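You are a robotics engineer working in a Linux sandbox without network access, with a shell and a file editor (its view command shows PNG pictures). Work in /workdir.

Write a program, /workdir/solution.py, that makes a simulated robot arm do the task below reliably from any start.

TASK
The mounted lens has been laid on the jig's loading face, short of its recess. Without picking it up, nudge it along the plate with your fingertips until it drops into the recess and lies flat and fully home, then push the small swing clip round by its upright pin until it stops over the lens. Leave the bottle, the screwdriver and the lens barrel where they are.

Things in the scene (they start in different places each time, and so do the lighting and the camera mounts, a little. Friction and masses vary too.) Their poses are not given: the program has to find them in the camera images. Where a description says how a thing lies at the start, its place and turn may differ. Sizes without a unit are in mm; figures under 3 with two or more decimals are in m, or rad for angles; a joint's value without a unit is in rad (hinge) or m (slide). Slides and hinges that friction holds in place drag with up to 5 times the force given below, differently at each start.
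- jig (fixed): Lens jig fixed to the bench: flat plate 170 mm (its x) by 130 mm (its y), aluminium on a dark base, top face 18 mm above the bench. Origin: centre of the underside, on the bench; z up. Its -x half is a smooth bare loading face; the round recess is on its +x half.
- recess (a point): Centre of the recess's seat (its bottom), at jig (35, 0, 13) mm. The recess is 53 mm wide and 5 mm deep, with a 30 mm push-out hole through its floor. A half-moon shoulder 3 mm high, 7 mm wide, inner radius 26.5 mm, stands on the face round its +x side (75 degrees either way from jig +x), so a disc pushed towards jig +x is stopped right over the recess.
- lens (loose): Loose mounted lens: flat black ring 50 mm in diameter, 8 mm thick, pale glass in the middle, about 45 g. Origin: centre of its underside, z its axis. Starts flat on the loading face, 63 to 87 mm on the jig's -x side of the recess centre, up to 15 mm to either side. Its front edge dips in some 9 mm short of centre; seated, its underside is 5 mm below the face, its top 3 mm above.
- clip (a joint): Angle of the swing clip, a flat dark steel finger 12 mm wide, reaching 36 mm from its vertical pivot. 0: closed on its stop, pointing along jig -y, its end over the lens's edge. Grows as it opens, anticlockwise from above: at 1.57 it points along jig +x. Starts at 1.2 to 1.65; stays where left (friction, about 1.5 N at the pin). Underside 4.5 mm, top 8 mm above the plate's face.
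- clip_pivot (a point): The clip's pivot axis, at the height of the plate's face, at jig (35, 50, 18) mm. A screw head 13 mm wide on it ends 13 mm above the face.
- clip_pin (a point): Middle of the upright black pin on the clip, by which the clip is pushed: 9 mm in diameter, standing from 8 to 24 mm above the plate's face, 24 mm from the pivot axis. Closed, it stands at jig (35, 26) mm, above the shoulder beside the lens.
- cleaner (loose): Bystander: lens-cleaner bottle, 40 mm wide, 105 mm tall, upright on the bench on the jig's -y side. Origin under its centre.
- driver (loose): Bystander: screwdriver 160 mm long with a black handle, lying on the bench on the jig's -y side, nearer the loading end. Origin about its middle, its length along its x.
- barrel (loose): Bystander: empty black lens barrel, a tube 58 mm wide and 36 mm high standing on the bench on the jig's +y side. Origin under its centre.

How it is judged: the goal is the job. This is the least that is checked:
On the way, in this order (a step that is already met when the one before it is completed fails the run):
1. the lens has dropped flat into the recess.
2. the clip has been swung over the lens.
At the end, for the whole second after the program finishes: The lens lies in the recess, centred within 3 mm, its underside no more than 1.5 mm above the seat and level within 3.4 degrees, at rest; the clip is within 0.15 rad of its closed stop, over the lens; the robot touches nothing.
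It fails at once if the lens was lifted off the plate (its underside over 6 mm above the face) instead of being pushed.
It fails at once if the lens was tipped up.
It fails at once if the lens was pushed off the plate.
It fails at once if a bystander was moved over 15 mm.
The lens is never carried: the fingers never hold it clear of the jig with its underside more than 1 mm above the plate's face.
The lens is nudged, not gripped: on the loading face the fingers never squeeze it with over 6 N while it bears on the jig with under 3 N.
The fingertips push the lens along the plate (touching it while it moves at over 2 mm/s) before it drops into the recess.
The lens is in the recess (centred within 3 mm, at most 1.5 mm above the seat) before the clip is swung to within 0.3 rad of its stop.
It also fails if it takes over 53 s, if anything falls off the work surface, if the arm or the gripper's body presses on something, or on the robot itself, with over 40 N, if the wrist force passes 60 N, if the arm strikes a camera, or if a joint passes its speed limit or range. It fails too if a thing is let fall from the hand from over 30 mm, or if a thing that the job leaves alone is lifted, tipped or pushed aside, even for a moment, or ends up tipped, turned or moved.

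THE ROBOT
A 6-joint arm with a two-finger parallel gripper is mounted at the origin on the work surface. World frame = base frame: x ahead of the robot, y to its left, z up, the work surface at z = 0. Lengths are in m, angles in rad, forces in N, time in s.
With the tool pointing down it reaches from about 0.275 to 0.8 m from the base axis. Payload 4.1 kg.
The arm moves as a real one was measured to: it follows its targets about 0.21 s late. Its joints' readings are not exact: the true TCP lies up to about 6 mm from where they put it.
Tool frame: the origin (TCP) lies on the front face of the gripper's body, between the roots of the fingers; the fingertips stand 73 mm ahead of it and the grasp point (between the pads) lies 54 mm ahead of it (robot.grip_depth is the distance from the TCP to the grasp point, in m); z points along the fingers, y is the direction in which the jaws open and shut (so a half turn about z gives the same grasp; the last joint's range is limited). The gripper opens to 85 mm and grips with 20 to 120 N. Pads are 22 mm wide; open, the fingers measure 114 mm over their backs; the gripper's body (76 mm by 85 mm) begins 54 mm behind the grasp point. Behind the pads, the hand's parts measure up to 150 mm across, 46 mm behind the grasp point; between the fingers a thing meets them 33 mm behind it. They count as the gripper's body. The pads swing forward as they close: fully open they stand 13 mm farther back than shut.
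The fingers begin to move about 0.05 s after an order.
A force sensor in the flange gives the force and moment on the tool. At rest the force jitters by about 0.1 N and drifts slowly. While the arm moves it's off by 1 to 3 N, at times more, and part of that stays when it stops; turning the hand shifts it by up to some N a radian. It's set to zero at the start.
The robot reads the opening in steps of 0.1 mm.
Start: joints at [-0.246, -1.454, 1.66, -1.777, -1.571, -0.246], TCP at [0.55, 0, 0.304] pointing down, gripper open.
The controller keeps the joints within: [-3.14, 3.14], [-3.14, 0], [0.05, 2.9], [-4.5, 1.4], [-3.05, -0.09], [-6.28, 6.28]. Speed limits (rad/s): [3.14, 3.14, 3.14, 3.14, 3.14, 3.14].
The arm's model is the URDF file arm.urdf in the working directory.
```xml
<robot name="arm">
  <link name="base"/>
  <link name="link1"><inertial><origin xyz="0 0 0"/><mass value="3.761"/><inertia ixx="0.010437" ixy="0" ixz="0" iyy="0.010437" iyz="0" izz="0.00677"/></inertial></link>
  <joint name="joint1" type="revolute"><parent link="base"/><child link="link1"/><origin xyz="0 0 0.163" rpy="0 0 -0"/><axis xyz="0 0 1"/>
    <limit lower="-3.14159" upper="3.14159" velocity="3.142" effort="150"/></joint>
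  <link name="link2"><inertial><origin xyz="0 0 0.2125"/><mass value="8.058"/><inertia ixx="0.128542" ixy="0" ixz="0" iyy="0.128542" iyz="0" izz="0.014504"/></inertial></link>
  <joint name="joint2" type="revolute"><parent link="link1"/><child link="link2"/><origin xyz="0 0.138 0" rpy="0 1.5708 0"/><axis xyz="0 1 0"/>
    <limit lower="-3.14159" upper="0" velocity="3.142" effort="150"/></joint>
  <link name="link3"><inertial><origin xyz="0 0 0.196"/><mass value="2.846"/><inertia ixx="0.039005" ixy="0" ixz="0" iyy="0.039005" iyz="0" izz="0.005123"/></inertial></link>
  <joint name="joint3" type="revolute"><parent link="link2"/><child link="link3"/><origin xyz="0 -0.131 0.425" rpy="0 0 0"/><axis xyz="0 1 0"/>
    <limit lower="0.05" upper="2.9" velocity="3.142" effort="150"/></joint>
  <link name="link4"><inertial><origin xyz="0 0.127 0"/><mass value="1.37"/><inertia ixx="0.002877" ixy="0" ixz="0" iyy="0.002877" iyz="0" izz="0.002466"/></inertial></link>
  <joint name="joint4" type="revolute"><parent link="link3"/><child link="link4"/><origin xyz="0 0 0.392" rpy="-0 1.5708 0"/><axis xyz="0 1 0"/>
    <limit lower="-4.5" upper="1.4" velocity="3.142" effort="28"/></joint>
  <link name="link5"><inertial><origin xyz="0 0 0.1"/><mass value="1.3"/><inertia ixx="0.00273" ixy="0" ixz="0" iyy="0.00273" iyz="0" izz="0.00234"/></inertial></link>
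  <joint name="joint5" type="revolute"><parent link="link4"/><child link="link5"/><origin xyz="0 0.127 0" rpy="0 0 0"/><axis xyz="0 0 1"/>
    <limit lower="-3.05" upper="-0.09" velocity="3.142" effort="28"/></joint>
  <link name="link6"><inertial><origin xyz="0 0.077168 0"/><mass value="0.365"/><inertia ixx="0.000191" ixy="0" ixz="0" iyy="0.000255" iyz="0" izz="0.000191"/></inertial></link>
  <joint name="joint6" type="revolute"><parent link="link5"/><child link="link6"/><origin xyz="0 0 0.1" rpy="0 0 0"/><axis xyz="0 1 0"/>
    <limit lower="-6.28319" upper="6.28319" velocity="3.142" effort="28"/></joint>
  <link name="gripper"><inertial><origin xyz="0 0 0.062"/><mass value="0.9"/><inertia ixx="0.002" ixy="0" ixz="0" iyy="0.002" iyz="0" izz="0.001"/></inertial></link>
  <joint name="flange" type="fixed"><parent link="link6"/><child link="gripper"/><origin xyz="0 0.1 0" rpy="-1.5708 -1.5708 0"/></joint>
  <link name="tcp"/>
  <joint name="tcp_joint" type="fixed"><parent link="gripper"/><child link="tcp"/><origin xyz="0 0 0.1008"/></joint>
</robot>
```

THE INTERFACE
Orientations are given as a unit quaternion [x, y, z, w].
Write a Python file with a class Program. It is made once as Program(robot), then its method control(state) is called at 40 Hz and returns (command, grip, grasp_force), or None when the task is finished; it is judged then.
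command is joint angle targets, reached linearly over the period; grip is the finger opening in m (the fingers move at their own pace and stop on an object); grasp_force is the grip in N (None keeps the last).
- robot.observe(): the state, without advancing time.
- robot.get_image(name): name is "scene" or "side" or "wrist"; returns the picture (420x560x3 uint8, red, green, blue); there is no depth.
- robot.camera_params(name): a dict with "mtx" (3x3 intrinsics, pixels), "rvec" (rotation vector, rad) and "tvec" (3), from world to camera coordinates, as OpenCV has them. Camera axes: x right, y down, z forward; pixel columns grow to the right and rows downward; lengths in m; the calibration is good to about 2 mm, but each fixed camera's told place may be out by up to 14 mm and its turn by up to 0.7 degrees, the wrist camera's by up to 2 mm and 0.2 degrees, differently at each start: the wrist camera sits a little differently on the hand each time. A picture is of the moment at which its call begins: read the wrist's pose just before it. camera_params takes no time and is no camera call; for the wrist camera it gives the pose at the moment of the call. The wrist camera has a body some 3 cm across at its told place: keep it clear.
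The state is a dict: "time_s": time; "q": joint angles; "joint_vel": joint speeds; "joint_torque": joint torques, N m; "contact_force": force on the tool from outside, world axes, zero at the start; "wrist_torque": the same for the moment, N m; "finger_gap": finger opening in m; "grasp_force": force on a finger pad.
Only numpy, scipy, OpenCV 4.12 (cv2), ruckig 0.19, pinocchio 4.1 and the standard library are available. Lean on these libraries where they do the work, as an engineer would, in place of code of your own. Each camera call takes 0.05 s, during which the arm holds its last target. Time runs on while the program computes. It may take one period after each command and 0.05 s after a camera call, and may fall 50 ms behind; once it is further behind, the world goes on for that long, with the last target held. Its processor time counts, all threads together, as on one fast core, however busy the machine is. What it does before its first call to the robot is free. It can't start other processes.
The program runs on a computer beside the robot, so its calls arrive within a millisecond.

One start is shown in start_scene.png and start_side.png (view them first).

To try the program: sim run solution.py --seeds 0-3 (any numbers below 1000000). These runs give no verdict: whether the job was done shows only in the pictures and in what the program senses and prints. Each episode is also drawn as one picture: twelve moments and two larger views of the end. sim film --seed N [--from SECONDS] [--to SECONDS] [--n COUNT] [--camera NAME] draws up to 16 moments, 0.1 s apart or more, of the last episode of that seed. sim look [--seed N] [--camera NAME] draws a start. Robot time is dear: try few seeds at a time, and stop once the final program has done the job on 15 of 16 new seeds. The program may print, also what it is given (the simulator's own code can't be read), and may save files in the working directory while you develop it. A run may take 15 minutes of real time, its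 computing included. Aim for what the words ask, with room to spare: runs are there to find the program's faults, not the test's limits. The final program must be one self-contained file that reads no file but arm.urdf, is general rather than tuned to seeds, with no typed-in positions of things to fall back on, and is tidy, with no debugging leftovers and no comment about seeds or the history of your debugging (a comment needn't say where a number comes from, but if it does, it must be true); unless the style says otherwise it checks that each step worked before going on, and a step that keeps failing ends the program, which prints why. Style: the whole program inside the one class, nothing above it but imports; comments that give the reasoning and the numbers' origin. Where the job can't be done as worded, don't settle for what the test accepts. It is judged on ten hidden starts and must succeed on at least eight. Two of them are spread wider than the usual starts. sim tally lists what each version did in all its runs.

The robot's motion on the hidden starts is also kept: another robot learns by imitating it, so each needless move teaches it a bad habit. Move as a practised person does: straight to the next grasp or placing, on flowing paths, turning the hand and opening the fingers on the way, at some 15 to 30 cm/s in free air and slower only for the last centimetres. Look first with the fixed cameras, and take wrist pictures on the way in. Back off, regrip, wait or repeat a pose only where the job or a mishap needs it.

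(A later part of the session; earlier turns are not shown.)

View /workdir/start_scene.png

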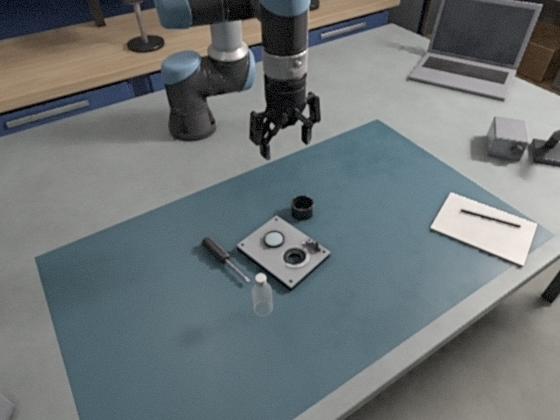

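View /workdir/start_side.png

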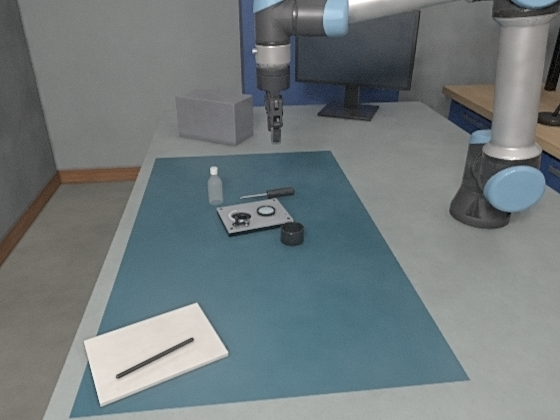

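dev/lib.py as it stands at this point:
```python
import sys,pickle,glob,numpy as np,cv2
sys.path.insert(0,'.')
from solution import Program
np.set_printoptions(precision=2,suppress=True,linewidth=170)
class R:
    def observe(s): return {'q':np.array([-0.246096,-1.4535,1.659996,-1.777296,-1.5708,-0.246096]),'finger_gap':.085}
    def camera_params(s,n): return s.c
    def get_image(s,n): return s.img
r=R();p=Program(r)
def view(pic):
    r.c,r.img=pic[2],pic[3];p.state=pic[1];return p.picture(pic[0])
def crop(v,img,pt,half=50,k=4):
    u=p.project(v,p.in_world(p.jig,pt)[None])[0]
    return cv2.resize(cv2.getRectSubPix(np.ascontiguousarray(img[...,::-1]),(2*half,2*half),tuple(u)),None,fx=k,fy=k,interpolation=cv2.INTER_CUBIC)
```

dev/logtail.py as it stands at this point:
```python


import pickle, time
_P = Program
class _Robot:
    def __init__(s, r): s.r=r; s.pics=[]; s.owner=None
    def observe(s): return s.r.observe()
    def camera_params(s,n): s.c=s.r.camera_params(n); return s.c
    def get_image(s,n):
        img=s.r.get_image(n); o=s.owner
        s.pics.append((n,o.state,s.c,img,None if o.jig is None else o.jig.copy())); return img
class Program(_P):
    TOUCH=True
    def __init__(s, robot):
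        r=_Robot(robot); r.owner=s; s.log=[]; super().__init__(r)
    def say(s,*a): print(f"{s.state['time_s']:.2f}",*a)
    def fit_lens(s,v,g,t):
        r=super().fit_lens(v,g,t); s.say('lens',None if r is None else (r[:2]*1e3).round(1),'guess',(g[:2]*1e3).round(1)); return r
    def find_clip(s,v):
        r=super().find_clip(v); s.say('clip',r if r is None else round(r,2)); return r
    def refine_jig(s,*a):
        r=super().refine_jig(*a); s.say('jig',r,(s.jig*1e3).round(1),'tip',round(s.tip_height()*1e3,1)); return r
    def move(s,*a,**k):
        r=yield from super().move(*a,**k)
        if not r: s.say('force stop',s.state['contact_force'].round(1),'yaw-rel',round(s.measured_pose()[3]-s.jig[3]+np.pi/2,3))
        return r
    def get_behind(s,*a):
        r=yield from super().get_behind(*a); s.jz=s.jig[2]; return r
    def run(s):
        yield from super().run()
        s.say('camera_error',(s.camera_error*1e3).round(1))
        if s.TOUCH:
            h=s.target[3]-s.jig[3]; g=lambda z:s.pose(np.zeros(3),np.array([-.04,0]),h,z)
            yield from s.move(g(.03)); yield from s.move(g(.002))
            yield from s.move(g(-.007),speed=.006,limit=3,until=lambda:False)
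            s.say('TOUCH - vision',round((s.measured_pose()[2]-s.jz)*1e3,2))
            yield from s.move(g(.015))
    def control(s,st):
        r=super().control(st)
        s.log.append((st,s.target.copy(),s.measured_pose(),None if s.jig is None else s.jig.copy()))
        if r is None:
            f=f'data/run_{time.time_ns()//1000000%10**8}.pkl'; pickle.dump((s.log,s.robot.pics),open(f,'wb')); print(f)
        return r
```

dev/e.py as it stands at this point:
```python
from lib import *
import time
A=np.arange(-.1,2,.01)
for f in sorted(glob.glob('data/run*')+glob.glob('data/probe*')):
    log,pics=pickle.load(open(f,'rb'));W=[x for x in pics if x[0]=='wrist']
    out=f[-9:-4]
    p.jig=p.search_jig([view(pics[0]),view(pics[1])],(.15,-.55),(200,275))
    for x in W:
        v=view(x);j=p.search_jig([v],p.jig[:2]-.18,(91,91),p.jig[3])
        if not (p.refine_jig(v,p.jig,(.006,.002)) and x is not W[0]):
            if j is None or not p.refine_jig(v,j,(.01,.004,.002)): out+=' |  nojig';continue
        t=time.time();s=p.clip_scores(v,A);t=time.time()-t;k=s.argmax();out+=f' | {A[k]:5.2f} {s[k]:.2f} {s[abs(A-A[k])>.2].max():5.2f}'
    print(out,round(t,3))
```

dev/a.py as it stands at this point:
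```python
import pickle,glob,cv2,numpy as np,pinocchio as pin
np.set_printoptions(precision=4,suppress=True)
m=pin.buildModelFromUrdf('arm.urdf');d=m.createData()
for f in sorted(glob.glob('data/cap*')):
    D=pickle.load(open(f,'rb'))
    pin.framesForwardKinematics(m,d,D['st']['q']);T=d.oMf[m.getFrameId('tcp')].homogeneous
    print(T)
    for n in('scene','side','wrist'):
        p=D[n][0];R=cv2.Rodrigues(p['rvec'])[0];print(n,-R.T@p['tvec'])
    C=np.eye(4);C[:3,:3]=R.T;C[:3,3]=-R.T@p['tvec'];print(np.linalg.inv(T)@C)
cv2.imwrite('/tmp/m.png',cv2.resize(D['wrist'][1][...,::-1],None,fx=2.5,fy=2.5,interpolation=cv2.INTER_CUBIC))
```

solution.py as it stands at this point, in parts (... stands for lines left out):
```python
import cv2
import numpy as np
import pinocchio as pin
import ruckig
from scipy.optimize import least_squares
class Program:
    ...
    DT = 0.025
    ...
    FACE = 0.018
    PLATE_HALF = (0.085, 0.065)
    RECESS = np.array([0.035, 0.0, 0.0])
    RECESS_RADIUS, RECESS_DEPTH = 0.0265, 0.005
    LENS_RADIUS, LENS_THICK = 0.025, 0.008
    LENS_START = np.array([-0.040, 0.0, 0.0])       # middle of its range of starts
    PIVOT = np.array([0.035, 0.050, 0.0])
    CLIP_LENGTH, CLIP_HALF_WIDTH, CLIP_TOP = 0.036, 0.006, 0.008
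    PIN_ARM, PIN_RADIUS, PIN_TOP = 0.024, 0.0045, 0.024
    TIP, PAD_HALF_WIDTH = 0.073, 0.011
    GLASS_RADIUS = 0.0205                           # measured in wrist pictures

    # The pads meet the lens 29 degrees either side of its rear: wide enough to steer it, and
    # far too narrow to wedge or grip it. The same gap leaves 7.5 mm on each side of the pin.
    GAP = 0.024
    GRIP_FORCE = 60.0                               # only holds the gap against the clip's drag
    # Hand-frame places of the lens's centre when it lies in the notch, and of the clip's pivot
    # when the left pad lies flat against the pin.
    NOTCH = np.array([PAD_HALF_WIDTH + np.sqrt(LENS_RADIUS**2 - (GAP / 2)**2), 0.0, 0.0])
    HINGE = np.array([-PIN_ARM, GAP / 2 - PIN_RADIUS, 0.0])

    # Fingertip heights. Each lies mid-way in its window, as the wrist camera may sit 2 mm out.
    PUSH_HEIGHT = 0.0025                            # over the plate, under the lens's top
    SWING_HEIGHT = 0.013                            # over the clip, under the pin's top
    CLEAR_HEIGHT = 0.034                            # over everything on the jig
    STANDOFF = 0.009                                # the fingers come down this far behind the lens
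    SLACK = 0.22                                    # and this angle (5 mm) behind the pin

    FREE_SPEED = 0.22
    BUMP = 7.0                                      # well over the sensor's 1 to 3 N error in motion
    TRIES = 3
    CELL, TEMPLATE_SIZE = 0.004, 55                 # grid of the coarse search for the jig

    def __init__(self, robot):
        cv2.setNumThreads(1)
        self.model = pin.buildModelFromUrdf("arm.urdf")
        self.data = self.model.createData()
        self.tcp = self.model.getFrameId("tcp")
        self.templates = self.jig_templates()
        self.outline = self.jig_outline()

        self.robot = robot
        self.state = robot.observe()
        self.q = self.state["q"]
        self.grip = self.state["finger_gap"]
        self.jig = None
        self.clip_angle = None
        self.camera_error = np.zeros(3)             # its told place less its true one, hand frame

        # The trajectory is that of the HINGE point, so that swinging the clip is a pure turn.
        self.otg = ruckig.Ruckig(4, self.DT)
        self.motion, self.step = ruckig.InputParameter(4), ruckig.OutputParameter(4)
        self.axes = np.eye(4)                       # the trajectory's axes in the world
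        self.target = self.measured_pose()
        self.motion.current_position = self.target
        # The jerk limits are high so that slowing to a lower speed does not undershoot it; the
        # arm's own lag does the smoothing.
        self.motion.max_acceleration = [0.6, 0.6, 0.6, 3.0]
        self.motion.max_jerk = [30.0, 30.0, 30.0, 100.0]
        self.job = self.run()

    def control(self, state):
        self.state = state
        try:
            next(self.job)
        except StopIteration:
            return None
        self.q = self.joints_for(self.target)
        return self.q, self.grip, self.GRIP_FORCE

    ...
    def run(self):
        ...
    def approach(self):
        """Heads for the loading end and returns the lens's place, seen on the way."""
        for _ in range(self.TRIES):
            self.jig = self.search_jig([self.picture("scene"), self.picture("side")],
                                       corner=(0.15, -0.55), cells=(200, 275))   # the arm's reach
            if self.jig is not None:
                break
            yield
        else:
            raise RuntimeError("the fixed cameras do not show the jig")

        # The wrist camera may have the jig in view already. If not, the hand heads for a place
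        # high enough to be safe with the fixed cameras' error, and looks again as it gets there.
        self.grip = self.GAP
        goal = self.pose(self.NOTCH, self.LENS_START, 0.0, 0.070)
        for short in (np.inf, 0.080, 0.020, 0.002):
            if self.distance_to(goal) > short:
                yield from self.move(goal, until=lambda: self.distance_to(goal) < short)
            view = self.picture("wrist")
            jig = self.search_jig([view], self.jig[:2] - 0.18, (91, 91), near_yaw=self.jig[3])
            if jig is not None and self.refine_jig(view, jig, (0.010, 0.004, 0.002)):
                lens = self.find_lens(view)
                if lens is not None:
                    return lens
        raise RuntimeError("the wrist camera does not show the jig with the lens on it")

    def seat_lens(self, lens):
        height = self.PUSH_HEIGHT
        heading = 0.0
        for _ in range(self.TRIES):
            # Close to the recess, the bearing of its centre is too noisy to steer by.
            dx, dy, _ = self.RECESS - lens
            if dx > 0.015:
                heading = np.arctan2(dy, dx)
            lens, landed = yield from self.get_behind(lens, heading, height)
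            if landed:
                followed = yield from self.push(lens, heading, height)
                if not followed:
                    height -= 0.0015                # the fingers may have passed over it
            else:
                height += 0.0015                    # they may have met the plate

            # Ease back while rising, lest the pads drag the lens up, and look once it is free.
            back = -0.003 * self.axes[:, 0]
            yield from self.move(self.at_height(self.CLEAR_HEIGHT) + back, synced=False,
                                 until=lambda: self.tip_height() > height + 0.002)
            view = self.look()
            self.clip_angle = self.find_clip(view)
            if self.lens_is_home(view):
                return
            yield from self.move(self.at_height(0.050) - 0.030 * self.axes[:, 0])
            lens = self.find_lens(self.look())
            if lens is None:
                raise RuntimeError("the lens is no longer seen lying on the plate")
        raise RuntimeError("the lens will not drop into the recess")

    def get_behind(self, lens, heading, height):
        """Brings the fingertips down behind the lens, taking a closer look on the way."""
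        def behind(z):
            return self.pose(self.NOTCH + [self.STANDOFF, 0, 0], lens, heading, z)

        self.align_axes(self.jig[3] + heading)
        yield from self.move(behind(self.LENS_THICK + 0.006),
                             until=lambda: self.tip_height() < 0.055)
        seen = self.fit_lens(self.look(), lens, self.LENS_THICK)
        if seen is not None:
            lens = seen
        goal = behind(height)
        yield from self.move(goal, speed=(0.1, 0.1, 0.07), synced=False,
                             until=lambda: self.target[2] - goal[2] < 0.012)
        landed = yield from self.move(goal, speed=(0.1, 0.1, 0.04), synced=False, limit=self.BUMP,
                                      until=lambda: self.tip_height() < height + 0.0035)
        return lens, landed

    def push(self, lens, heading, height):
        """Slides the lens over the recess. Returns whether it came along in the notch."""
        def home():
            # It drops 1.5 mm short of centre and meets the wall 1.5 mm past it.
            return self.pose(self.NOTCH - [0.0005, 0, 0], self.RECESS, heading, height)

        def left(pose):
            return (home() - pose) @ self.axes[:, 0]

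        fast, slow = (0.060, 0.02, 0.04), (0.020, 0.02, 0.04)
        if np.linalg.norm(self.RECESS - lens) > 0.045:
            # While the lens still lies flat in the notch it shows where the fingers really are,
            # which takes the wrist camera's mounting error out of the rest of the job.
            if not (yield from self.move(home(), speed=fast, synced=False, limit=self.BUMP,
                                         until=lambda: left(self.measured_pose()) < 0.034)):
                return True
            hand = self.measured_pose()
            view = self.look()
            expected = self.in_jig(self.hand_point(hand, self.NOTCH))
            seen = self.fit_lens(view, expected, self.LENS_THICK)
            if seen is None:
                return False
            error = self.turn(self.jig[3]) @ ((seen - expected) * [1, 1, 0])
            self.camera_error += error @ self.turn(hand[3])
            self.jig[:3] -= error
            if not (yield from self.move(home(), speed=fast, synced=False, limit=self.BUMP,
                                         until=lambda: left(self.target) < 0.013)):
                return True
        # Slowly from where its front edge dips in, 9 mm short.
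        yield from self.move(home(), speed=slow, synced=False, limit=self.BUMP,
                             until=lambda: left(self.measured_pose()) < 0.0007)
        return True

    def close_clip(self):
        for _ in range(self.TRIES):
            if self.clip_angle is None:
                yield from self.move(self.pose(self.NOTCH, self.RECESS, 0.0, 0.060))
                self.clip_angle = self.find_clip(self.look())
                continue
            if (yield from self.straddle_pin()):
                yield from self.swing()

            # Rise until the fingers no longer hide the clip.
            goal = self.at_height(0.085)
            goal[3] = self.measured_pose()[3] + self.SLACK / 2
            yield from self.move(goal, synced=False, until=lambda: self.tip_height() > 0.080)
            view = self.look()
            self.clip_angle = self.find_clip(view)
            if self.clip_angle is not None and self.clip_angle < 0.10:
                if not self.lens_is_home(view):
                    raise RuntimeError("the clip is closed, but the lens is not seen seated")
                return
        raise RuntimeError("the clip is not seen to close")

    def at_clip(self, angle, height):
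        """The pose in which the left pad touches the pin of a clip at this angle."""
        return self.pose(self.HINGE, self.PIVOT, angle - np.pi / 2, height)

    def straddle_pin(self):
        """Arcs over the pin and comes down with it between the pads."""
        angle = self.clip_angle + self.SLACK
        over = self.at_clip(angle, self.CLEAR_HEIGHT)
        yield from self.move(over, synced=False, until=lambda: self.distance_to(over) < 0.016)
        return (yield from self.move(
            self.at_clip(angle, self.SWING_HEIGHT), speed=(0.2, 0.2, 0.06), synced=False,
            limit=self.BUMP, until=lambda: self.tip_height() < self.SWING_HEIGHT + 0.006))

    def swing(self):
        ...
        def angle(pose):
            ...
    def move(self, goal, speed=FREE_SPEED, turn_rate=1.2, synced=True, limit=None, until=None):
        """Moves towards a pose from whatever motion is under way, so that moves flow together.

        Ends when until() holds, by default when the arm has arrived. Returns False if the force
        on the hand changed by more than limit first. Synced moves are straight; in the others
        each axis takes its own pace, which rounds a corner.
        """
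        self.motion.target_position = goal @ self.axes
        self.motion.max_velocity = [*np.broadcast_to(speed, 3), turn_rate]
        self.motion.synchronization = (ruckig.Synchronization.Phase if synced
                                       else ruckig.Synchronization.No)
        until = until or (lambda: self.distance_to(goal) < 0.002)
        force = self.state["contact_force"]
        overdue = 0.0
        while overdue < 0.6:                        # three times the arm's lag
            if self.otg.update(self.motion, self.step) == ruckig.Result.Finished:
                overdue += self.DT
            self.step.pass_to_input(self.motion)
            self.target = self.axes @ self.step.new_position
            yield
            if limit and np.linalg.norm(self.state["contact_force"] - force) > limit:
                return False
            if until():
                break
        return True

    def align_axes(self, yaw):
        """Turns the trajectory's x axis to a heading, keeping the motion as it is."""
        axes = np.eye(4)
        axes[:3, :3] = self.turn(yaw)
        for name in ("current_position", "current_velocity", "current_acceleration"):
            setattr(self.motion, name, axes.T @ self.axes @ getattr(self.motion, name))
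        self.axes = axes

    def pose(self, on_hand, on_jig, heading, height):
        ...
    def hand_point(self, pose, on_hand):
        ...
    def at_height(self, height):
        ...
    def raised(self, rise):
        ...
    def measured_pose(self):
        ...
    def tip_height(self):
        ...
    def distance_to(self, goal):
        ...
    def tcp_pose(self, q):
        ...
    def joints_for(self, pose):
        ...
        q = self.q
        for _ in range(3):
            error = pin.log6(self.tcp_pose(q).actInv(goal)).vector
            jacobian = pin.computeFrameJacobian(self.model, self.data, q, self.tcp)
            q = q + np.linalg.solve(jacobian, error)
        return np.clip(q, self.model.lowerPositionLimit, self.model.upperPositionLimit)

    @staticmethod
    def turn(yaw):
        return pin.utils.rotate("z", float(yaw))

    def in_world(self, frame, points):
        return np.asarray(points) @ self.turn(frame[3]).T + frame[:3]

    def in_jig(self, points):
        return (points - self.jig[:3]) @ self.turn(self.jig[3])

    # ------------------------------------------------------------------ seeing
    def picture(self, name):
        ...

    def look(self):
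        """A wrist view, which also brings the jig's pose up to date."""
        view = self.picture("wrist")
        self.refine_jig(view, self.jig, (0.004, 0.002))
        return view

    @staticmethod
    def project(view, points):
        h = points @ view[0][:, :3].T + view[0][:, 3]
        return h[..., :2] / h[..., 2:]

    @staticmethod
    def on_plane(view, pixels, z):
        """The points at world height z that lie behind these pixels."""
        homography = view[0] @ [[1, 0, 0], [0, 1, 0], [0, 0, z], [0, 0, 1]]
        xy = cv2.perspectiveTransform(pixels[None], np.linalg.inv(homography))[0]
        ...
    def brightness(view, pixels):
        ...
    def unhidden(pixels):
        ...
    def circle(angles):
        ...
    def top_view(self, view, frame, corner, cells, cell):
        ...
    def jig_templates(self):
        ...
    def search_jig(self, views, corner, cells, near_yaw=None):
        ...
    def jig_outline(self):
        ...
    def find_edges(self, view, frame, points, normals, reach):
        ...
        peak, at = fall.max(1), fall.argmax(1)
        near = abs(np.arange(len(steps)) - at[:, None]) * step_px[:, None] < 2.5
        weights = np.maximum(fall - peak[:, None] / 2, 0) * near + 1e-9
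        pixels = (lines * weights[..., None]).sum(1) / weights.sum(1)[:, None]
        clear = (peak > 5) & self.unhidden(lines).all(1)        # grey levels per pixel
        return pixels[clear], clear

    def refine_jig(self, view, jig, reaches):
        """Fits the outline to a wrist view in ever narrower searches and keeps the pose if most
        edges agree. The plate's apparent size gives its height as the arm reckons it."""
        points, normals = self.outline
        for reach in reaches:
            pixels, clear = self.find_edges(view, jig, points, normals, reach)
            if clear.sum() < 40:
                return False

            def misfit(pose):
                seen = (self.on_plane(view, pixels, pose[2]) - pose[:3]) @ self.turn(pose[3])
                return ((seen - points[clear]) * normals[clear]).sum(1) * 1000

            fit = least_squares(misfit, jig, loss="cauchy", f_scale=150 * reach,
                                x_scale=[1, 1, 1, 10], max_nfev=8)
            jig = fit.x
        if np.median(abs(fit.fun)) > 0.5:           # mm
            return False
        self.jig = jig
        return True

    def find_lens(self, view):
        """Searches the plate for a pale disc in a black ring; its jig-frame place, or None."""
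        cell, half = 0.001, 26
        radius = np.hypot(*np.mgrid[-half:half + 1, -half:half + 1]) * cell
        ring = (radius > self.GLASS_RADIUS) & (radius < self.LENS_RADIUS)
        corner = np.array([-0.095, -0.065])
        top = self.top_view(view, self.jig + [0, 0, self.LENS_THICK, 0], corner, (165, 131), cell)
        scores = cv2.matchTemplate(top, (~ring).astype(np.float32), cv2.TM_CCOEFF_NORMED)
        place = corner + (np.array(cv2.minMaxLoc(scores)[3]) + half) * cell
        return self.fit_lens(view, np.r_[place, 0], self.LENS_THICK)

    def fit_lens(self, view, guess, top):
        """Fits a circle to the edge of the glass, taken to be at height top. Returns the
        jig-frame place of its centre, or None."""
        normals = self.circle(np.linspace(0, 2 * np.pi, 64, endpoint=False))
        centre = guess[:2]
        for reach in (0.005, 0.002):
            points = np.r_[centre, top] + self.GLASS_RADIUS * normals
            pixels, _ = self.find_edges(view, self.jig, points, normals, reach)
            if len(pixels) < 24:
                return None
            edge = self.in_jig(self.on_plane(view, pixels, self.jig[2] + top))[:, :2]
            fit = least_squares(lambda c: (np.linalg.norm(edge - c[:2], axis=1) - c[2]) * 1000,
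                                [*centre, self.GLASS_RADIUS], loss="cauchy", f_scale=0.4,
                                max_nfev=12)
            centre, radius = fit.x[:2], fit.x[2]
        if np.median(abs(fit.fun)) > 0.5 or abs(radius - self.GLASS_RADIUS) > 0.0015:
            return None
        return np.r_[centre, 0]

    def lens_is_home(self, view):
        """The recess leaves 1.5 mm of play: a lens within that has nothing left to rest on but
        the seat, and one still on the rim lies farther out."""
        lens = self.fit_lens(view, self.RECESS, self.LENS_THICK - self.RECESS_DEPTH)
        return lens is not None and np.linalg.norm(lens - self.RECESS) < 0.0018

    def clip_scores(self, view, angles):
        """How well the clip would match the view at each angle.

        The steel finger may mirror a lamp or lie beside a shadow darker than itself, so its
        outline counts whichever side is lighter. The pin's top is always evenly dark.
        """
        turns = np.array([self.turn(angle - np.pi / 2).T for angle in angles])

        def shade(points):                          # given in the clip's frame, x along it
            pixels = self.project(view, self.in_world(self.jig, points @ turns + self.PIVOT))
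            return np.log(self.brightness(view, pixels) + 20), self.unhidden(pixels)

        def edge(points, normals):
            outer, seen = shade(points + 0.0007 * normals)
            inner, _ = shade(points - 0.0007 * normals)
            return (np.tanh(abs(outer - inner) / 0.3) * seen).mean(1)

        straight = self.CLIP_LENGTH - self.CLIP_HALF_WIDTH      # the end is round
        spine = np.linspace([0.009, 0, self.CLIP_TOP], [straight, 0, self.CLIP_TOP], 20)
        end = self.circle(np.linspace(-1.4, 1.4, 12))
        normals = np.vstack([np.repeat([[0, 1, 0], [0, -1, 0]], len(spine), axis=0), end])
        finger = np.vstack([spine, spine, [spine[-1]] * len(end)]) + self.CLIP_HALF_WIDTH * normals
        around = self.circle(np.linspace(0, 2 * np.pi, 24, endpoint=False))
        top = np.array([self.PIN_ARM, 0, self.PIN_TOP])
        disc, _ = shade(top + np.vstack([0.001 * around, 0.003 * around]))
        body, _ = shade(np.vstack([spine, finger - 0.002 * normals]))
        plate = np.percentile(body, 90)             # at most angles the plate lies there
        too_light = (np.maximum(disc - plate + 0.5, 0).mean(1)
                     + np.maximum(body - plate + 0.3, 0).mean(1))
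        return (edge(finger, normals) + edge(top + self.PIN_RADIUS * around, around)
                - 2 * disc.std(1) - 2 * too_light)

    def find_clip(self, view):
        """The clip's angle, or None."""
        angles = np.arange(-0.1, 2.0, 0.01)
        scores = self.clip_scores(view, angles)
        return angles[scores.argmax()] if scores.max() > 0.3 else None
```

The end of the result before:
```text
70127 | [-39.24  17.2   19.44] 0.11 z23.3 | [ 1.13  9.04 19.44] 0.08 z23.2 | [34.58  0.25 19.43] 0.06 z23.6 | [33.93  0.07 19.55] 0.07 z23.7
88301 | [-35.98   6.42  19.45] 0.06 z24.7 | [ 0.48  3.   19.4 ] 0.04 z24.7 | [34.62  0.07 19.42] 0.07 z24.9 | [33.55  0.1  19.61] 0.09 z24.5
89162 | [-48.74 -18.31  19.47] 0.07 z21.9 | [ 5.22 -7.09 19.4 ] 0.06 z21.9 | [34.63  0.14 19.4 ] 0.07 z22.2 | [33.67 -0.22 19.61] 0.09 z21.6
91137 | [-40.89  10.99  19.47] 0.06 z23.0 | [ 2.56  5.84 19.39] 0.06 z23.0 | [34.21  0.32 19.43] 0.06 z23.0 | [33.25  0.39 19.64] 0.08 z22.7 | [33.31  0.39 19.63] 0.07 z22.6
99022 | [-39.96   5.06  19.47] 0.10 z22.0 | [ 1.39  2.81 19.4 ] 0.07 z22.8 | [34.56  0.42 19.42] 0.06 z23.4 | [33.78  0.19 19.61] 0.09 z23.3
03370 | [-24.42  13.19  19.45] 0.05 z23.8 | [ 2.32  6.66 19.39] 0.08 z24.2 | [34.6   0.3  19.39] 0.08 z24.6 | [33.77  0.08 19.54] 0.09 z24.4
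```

```bash
cd /workdir; cat > dev/ed3.py <<'E'
s=open('solution.py').read()
def rep(a,b):
    global s
    assert s.count(a)==1,(s.count(a),a); s=s.replace(a,b)
rep("""    TIP, PAD_HALF_WIDTH = 0.073, 0.011
    GLASS_RADIUS = 0.0205                           # measured in wrist pictures
""","""    PAD_HALF_WIDTH = 0.011
    # The fingertips stand 73 mm from the TCP, but on average they touch the plate 1.8 mm below
    # the height that the wrist camera gives for it.
    TIP = 0.073 - 0.0018
    GLASS_RADIUS = 0.0194                           # measured in close wrist pictures
""")
rep("PUSH_HEIGHT = 0.0025 ","PUSH_HEIGHT = 0.0035 ")
rep("SWING_HEIGHT = 0.013 ","SWING_HEIGHT = 0.015 ")
rep("CLEAR_HEIGHT = 0.034 ","CLEAR_HEIGHT = 0.032 ")
rep("Each lies mid-way in its window, as","Each leaves 3.5 mm or more both ways, as")
rep("""    FREE_SPEED = 0.22
""","""    FREE_SPEED = 0.22
    LANDING = (0.2, 0.2, 0.035)                     # slow enough downwards to stop on a bump
""")
rep("""    def __init__(self, robot):
""","""    CLIP_ANGLES = np.arange(-0.1, 2.0, 0.01)        # and of the search for the clip

    def __init__(self, robot):
""")
s=s.replace("for the jig\n\n    CLIP_ANGLES","for the jig\n    CLIP_ANGLES")
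rep("        self.clip_angle = None\n","        self.clip_evidence = 0.0 * self.CLIP_ANGLES  # summed over the views since it last moved\n")
rep("""                if lens is not None:
                    return lens
        raise""","""                if lens is not None:
                    self.clip_evidence += self.clip_scores(view)
                    return lens
        raise""")
a=s.index("    def seat_lens"); b=s.index("    def at_clip")
s=s[:a]+'''    def seat_lens(self, lens):
        height, heading = self.PUSH_HEIGHT, 0.0
        for _ in range(self.TRIES):
            # Close to the recess, the bearing of its centre is too noisy to steer by.
            dx, dy, _ = self.RECESS - lens
            if dx > 0.015:
                heading = np.arctan2(dy, dx)
            if not (yield from self.get_behind(lens, heading, height)):
                height += 0.0015                    # the fingers may have met the plate
            elif not (yield from self.push(heading, height)):
                height -= 0.0015                    # they may have passed over the lens

            # Ease back while rising, lest the pads drag the lens up, and look once it is free.
            back = -0.003 * self.axes[:, 0]
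            yield from self.move(self.at_height(self.CLEAR_HEIGHT) + back, synced=False,
                                 until=lambda: self.tip_height() > height + 0.002)
            if self.lens_is_home(self.look(), close_up=True):
                return
            yield from self.move(self.pose(self.NOTCH, self.LENS_START, heading, 0.070))
            lens = self.find_lens(self.look())
            if lens is None:
                raise RuntimeError("the lens is no longer seen lying on the plate")
        raise RuntimeError("the lens will not drop into the recess")

    def get_behind(self, lens, heading, height):
        """Brings the fingertips down behind the lens, taking a closer look on the way.
        Returns whether they got there without a bump."""
        def behind(z):
            return self.pose(self.NOTCH + [self.STANDOFF, 0, 0], lens, heading, z)

        self.align_axes(self.jig[3] + heading)
        hover = self.LENS_THICK + 0.004
        yield from self.move(behind(hover), until=lambda: self.tip_height() < 0.060)
        seen, _ = self.fit_lens(self.look(), lens, self.LENS_THICK)
        if seen is not None:
            lens = seen
        yield from self.move(behind(hover), synced=False,
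                             until=lambda: self.target[2] - self.jig[2] < hover + 0.002)
        # The standoff gives the lagging arm time to finish its descent as the push begins.
        return (yield from self.move(behind(height), self.LANDING, synced=False, limit=self.BUMP,
                                     until=lambda: self.tip_height() < height + 0.0035))

    def push(self, heading, height):
        """Slides the lens over the recess. Returns False if it did not come along."""
        def left(pose):
            # It drops 1.5 mm short of centre and meets the wall 1.5 mm past it.
            return (home() - pose) @ self.axes[:, 0]

        def home():
            return self.pose(self.NOTCH - [0.0012, 0, 0], self.RECESS, heading, height)

        def slide(speed, until):
            return self.move(home(), (speed, 0.02, self.LANDING[2]), synced=False,
                             limit=self.BUMP, until=until)

        if left(self.target) > 0.055:
            if not (yield from slide(0.060, lambda: left(self.measured_pose()) < 0.035)):
                return True
            if not self.calibrate_on_lens():
                return False
        # Slowly from where the lens's front edge dips in, 9 mm short of centre.
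        if (yield from slide(0.060, lambda: left(self.target) < 0.013)):
            yield from slide(0.020, lambda: left(self.measured_pose()) < 0.0007)
        return True

    def calibrate_on_lens(self):
        """While the lens lies flat in the notch it shows where the fingers really are, which
        takes the wrist camera's mounting error out of the rest of the job. Returns whether the
        lens is there."""
        hand = self.measured_pose()
        view = self.look()
        expected = self.in_jig(self.hand_point(hand, self.NOTCH))
        seen, _ = self.fit_lens(view, expected, self.LENS_THICK)
        if seen is None:
            return False
        error = self.turn(self.jig[3]) @ ((seen - expected) * [1, 1, 0])
        self.camera_error += error @ self.turn(hand[3])
        self.jig[:3] -= error
        return True

    def close_clip(self):
        for _ in range(self.TRIES):
            angle = self.clip_angle()
            if angle is None:
                yield from self.move(self.pose(self.NOTCH, self.RECESS, 0.0, 0.060))
            else:
                if (yield from self.straddle_pin(angle + self.SLACK)):
                    yield from self.swing()
                # Rise until the fingers no longer hide the clip.
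                goal = self.at_height(0.085)
                goal[3] = self.motion.target_position[3]
                yield from self.move(goal, synced=False, until=lambda: self.tip_height() > 0.080)
                self.clip_evidence[:] = 0.0
            view = self.look()
            angle = self.clip_angle()
            if angle is not None and angle < 0.08:  # three times the error of this measurement
                if not self.lens_is_home(view, close_up=False):
                    raise RuntimeError("the clip is closed, but the lens is not seen seated")
                return
        raise RuntimeError("the clip is not seen to close")

'''+s[b:]
rep("def straddle_pin(self):","def straddle_pin(self, angle):")
rep("        angle = self.clip_angle + self.SLACK\n","")
rep("""self.at_clip(angle, self.SWING_HEIGHT), speed=(0.2, 0.2, 0.06), synced=False,
            limit=self.BUMP, until=lambda: self.tip_height() < self.SWING_HEIGHT + 0.006))""","""self.at_clip(angle, self.SWING_HEIGHT), self.LANDING, synced=False,
            limit=self.BUMP, until=lambda: self.tip_height() < self.SWING_HEIGHT + 0.004))""")
rep("""> limit:
                return False
""","""> limit:
                self.halt()
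                return False
""")
rep("    def align_axes(",'''    def halt(self):
        """Drops the targets' lead over the arm, which would else be pressed into the obstacle."""
        self.target = self.measured_pose()
        self.motion.current_position = self.motion.target_position = self.target @ self.axes
        self.motion.current_velocity = self.motion.current_acceleration = np.zeros(4)

    def align_axes(''')
rep('''        """A wrist view, which also brings the jig's pose up to date."""
        view = self.picture("wrist")
        self.refine_jig(view, self.jig, (0.004, 0.002))
''','''        """A wrist view, which also brings the jig's pose and the clip's angle up to date."""
        view = self.picture("wrist")
        if self.refine_jig(view, self.jig, (0.005, 0.002)):
            self.clip_evidence += self.clip_scores(view)
''')
rep('''    @staticmethod
    def unhidden(pixels):
        """Which wrist pixels are inside the picture and above the fingers (from row 245 down)."""
        return ((pixels > 2) & (pixels < [557, 238])).all(-1)
''','''    def unhidden(self, pixels):
        """Which wrist pixels are inside the picture and not behind the hand. The fingers show
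        from row 245 down, either side of column 253, at 2000 pixels per metre of gap."""
        column, row = pixels[..., 0], pixels[..., 1]
        between = abs(column - 253) < 1000 * self.state["finger_gap"] - 8
        return (column > 2) & (column < 557) & (row > 2) & (row < np.where(between, 320, 238))
''')
rep("return self.fit_lens(view, np.r_[place, 0], self.LENS_THICK)","return self.fit_lens(view, np.r_[place, 0], self.LENS_THICK)[0]")
rep("jig-frame place of its centre, or None.\"\"\"","jig-frame place of its centre and its radius, or None for both.\"\"\"")
rep("""            if len(pixels) < 24:
                return None""","""            if len(pixels) < 24:
                return None, None""")
rep("""0.0015:
            return None
        return np.r_[centre, 0]""","""0.001:
            return None, None
        return np.r_[centre, 0], radius""")
a=s.index("    def lens_is_home"); b=s.index("    def clip_scores")
s=s[:a]+'''    def lens_is_home(self, view, close_up):
        """Whether the lens is within the recess's 1.5 mm of play, give or take 1 mm of error.

        Close up its size also tells if it is flat: with its rear still on the rim its middle is
        2.5 mm nearer the camera, 150 mm away, which adds 0.3 mm to the radius seen.
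        """
        lens, radius = self.fit_lens(view, self.RECESS, self.LENS_THICK - self.RECESS_DEPTH)
        return (lens is not None and np.linalg.norm(lens - self.RECESS) < 0.0025
                and (not close_up or radius < self.GLASS_RADIUS + 0.0002))

'''+s[b:]
rep("def clip_scores(self, view, angles):","def clip_scores(self, view):")
rep("at each angle.\n","at each angle; 0 where it can't be seen.\n")
rep("for angle in angles])","for angle in self.CLIP_ANGLES])")
rep("disc, _ = shade(","disc, in_view = shade(")
a=s.index("        return (edge(finger, normals)")
s=s[:a]+'''        edges = edge(finger, normals) + edge(top + self.PIN_RADIUS * around, around)
        return (edges - 2 * disc.std(1) - 2 * too_light) * in_view.all(1)

    def clip_angle(self):
        """The best supported angle, or None. One clear view of the clip scores 0.5 to 1.2."""
        best = self.clip_evidence.argmax()
        return self.CLIP_ANGLES[best] if self.clip_evidence[best] > 0.3 else None
'''
open('solution.py','w').write(s)
s=open('dev/logtail.py').read()
rep("None if r is None else (r[:2]*1e3).round(1),'guess'","None if r[0] is None else ((r[0][:2]*1e3).round(1),round(float(r[1])*1e3,2)),'guess'")
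a=s.index("    def find_clip"); b=s.index("    def refine_jig")
s=s[:a]+'''    def clip_angle(s):
        r=super().clip_angle(); e=s.clip_evidence; A=s.CLIP_ANGLES
        s.say('clip',r if r is None else round(r,2),'score',round(e.max(),2),'next',round(e[abs(A-A[e.argmax()])>.2].max(),2)); return r
'''+s[b:]
s=s.replace("import pickle, time","import pickle, time\nnp.set_printoptions(suppress=True)").replace("TOUCH=True","TOUCH=False")
open('dev/logtail.py','w').write(s)
E
python dev/ed3.py
mkdir -p looks; for s in $(seq 100 139); do f=$(sim look --seed $s --camera wrist | awk '{print $2}'); cp $f looks/w$s.png; done
cat > dev/h.py <<'E'
from lib import *
import solution
D=pickle.load(open(sorted(glob.glob('data/cap*'))[0],'rb'));A=p.CLIP_ANGLES
ims=[]
for f in sorted(glob.glob('looks/w*')):
    img=cv2.imread(f);v=view(('wrist',D['st'],D['wrist'][0],img[...,::-1]))
    j=p.search_jig([v],(.25,-.4),(170,200));ok=j is not None and p.refine_jig(v,j,(.01,.004,.002))
    if ok:
        l=p.find_lens(v);s=p.clip_scores(v);k=s.argmax()
        print(f,p.jig*1e3,None if l is None else l[:2]*1e3,f'{A[k]:5.2f} {s[k]:.2f} {s[abs(A-A[k])>.2].max():5.2f}')
        for u in p.project(v,p.in_world(p.jig,p.outline[0])): cv2.circle(img,tuple(int(x) for x in u),1,(0,0,255),-1)
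    else: print(f,'FAIL',j)
    cv2.putText(img,f[-7:-4],(0,30),0,1,(0,255,255),2);ims.append(cv2.resize(img,None,fx=.6,fy=.6,interpolation=cv2.INTER_AREA))
cv2.imwrite('/tmp/m.png',np.vstack([np.hstack(ims[i:i+5]) for i in range(0,40,5)]))
# fixed-camera margins
T=p.templates
for f in sorted(glob.glob('data/run*')+glob.glob('data/probe*')):
    log,pics=pickle.load(open(f,'rb'));V=[view(x) for x in pics[:2]]
    tops=[p.top_view(v,np.array([0,0,.018,0]),(.15,-.55),(200,275),.004) for v in V]
    S=np.array([sum(.85*cv2.dilate(m,np.ones((11,11)))+.15*m for m in [cv2.matchTemplate(t,tp,cv2.TM_CCOEFF_NORMED) for t in tops])/2 for y,tp in T])
    k,a,b=np.unravel_index(S.argmax(),S.shape);flip=S[[(k+i)%36 for i in range(5,32)]].max();S2=S.copy();S2[:,max(a-20,0):a+20,max(b-20,0):b+20]=0
    print(f,round(S.max(),2),'otheryaw',round(flip,2),'elsewhere',round(S2.max(),2))
E
python dev/h.py
```

View /tmp/m.png

```text
looks/w100.png [ 547.79  108.15   22.82 -336.54] [-33.09 -19.07]  1.65 0.59  0.14
looks/w101.png [537.81  45.9   23.64 322.47] [-25.8   -3.25]  1.11 0.41  0.40
looks/w102.png [464.33 -74.51  20.77 -33.61] [-36.27   8.52]  1.62 0.57  0.33
looks/w103.png [ 531.25 -138.03   25.29  640.58] [-21.52 -13.63]  1.29 0.34  0.23
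looks/w104.png [ 485.17  156.65   22.43 -236.95] None  1.46 0.47  0.14
looks/w105.png [551.47  78.92  22.94 223.09] [-35.21   4.02]  1.26 0.56  0.32
looks/w106.png [ 506.7  -209.05   29.27  163.38] None  1.21 0.83  0.15
looks/w107.png [519.44  45.66  21.93 495.03] [-37.79  -0.29]  1.32 0.74  0.30
looks/w108.png [625.1  123.92  22.3   32.29] [-40.02   0.26]  0.93 0.58  0.42
looks/w109.png [521.82 172.59  22.21  10.8 ] [-25.88  -1.21]  1.46 0.60  0.23
looks/w110.png [613.05  68.99  24.81 215.63] [-41.18 -10.2 ]  1.09 0.44  0.43
looks/w111.png [541.33  18.63  23.03 402.98] [-17.46 -13.29]  1.56 0.63  0.47
looks/w112.png [ 612.7     6.38   24.58 -366.75] [-34.68 -20.67]  1.24 0.92  0.29
looks/w113.png [ 613.36 -153.67   29.82  340.  ] [-35.37   5.78]  1.53 0.59  0.30
looks/w114.png [ 501.81 -153.99   24.59  453.57] None  1.42 0.47  0.12
looks/w115.png [530.74 113.66  20.43 597.38] [-51.6  -11.99]  1.00 0.57  0.26
looks/w116.png [633.74  -6.54  24.26 749.23] [-39.52   3.22]  1.54 0.72  0.18
looks/w117.png [486.17 -31.34  20.5   39.47] [-33.45  19.23]  1.59 0.76  0.19
looks/w118.png [ 508.63  131.     21.73 -131.37] [-21.87   6.96]  0.85 0.22  0.15
looks/w119.png [ 482.77  171.31   23.95 -218.28] None  1.46 0.33  0.15
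looks/w120.png [527.19 -12.57  22.28 394.14] [-35.22  14.55]  1.26 0.77  0.31
looks/w121.png [596.51 -50.37  25.12 307.67] [-30.27 -20.89]  1.49 0.84  0.08
looks/w122.png [ 539.97   -0.71   21.86 -139.95] [-23.07 -25.7 ]  1.45 0.70  0.28
looks/w123.png [ 605.82 -181.82   25.99 -168.59] [-26.05  -3.5 ]  1.24 0.86  0.28
looks/w124.png [535.23  18.74  22.29 511.07] [-34.77  -7.92]  1.64 0.53  0.27
looks/w125.png [ 581.05  -22.82   24.05 -175.5 ] [-38.4  -22.47]  1.28 0.80  0.26
looks/w126.png [644.71  55.64  23.86 787.72] [-33.85  20.82]  1.34 0.88  0.29
looks/w127.png [464.72  38.51  21.14 702.68] [-38.86 -15.61]  1.09 0.52  0.22
looks/w128.png [603.52 -69.97  24.24  92.26] [-49.64   3.23]  1.65 0.37  0.06
looks/w129.png [521.01  11.87  22.35 680.2 ] [-29.24   8.09]  1.33 0.45  0.24
looks/w130.png [ 651.62 -130.54   28.45   99.33] [-40.07   2.45]  1.17 0.86  0.27
looks/w131.png [ 654.96  -70.93   25.22 -211.22] [-26.05   2.08]  1.30 0.78  0.34
looks/w132.png [622.36 140.31  24.14 670.56] [-46.22   7.05]  0.11 0.09  0.01
looks/w133.png [565.88  23.24  24.07 301.  ] [-25.31  -1.71]  1.27 0.57  0.52
looks/w134.png [528.03 -40.79  22.54 543.11] [-40.27 -19.08]  1.30 0.74  0.15
looks/w135.png [602.7   -4.6   22.27 795.32] [-20.8  -14.65]  1.40 0.87  0.23
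looks/w136.png [608.88 -79.1   23.57  55.66] [-44.32  21.56]  1.61 0.64  0.14
looks/w137.png [ 619.61 -120.73   25.45  357.63] [-16.24  -0.53]  1.56 1.13  0.30
looks/w138.png [586.92 -42.59  24.22 734.24] [-37.64  23.93]  1.36 0.74  0.27
looks/w139.png [ 631.71  -94.83   26.52 -301.64] [-34.01 -15.51]  1.22 0.99  0.02
data/probe_1799219245092045356.pkl 0.64 otheryaw 0.52 elsewhere 0.39
data/probe_1799219245676809803.pkl 0.61 otheryaw 0.52 elsewhere 0.38
data/probe_1799219245748613912.pkl 0.61 otheryaw 0.52 elsewhere 0.37
data/run_19470127.pkl 0.64 otheryaw 0.52 elsewhere 0.39
data/run_19588301.pkl 0.58 otheryaw 0.51 elsewhere 0.41
data/run_19589162.pkl 0.62 otheryaw 0.5 elsewhere 0.38
data/run_19591137.pkl 0.63 otheryaw 0.55 elsewhere 0.41
data/run_19599022.pkl 0.58 otheryaw 0.5 elsewhere 0.33
data/run_19603370.pkl 0.6 otheryaw 0.51 elsewhere 0.36
```

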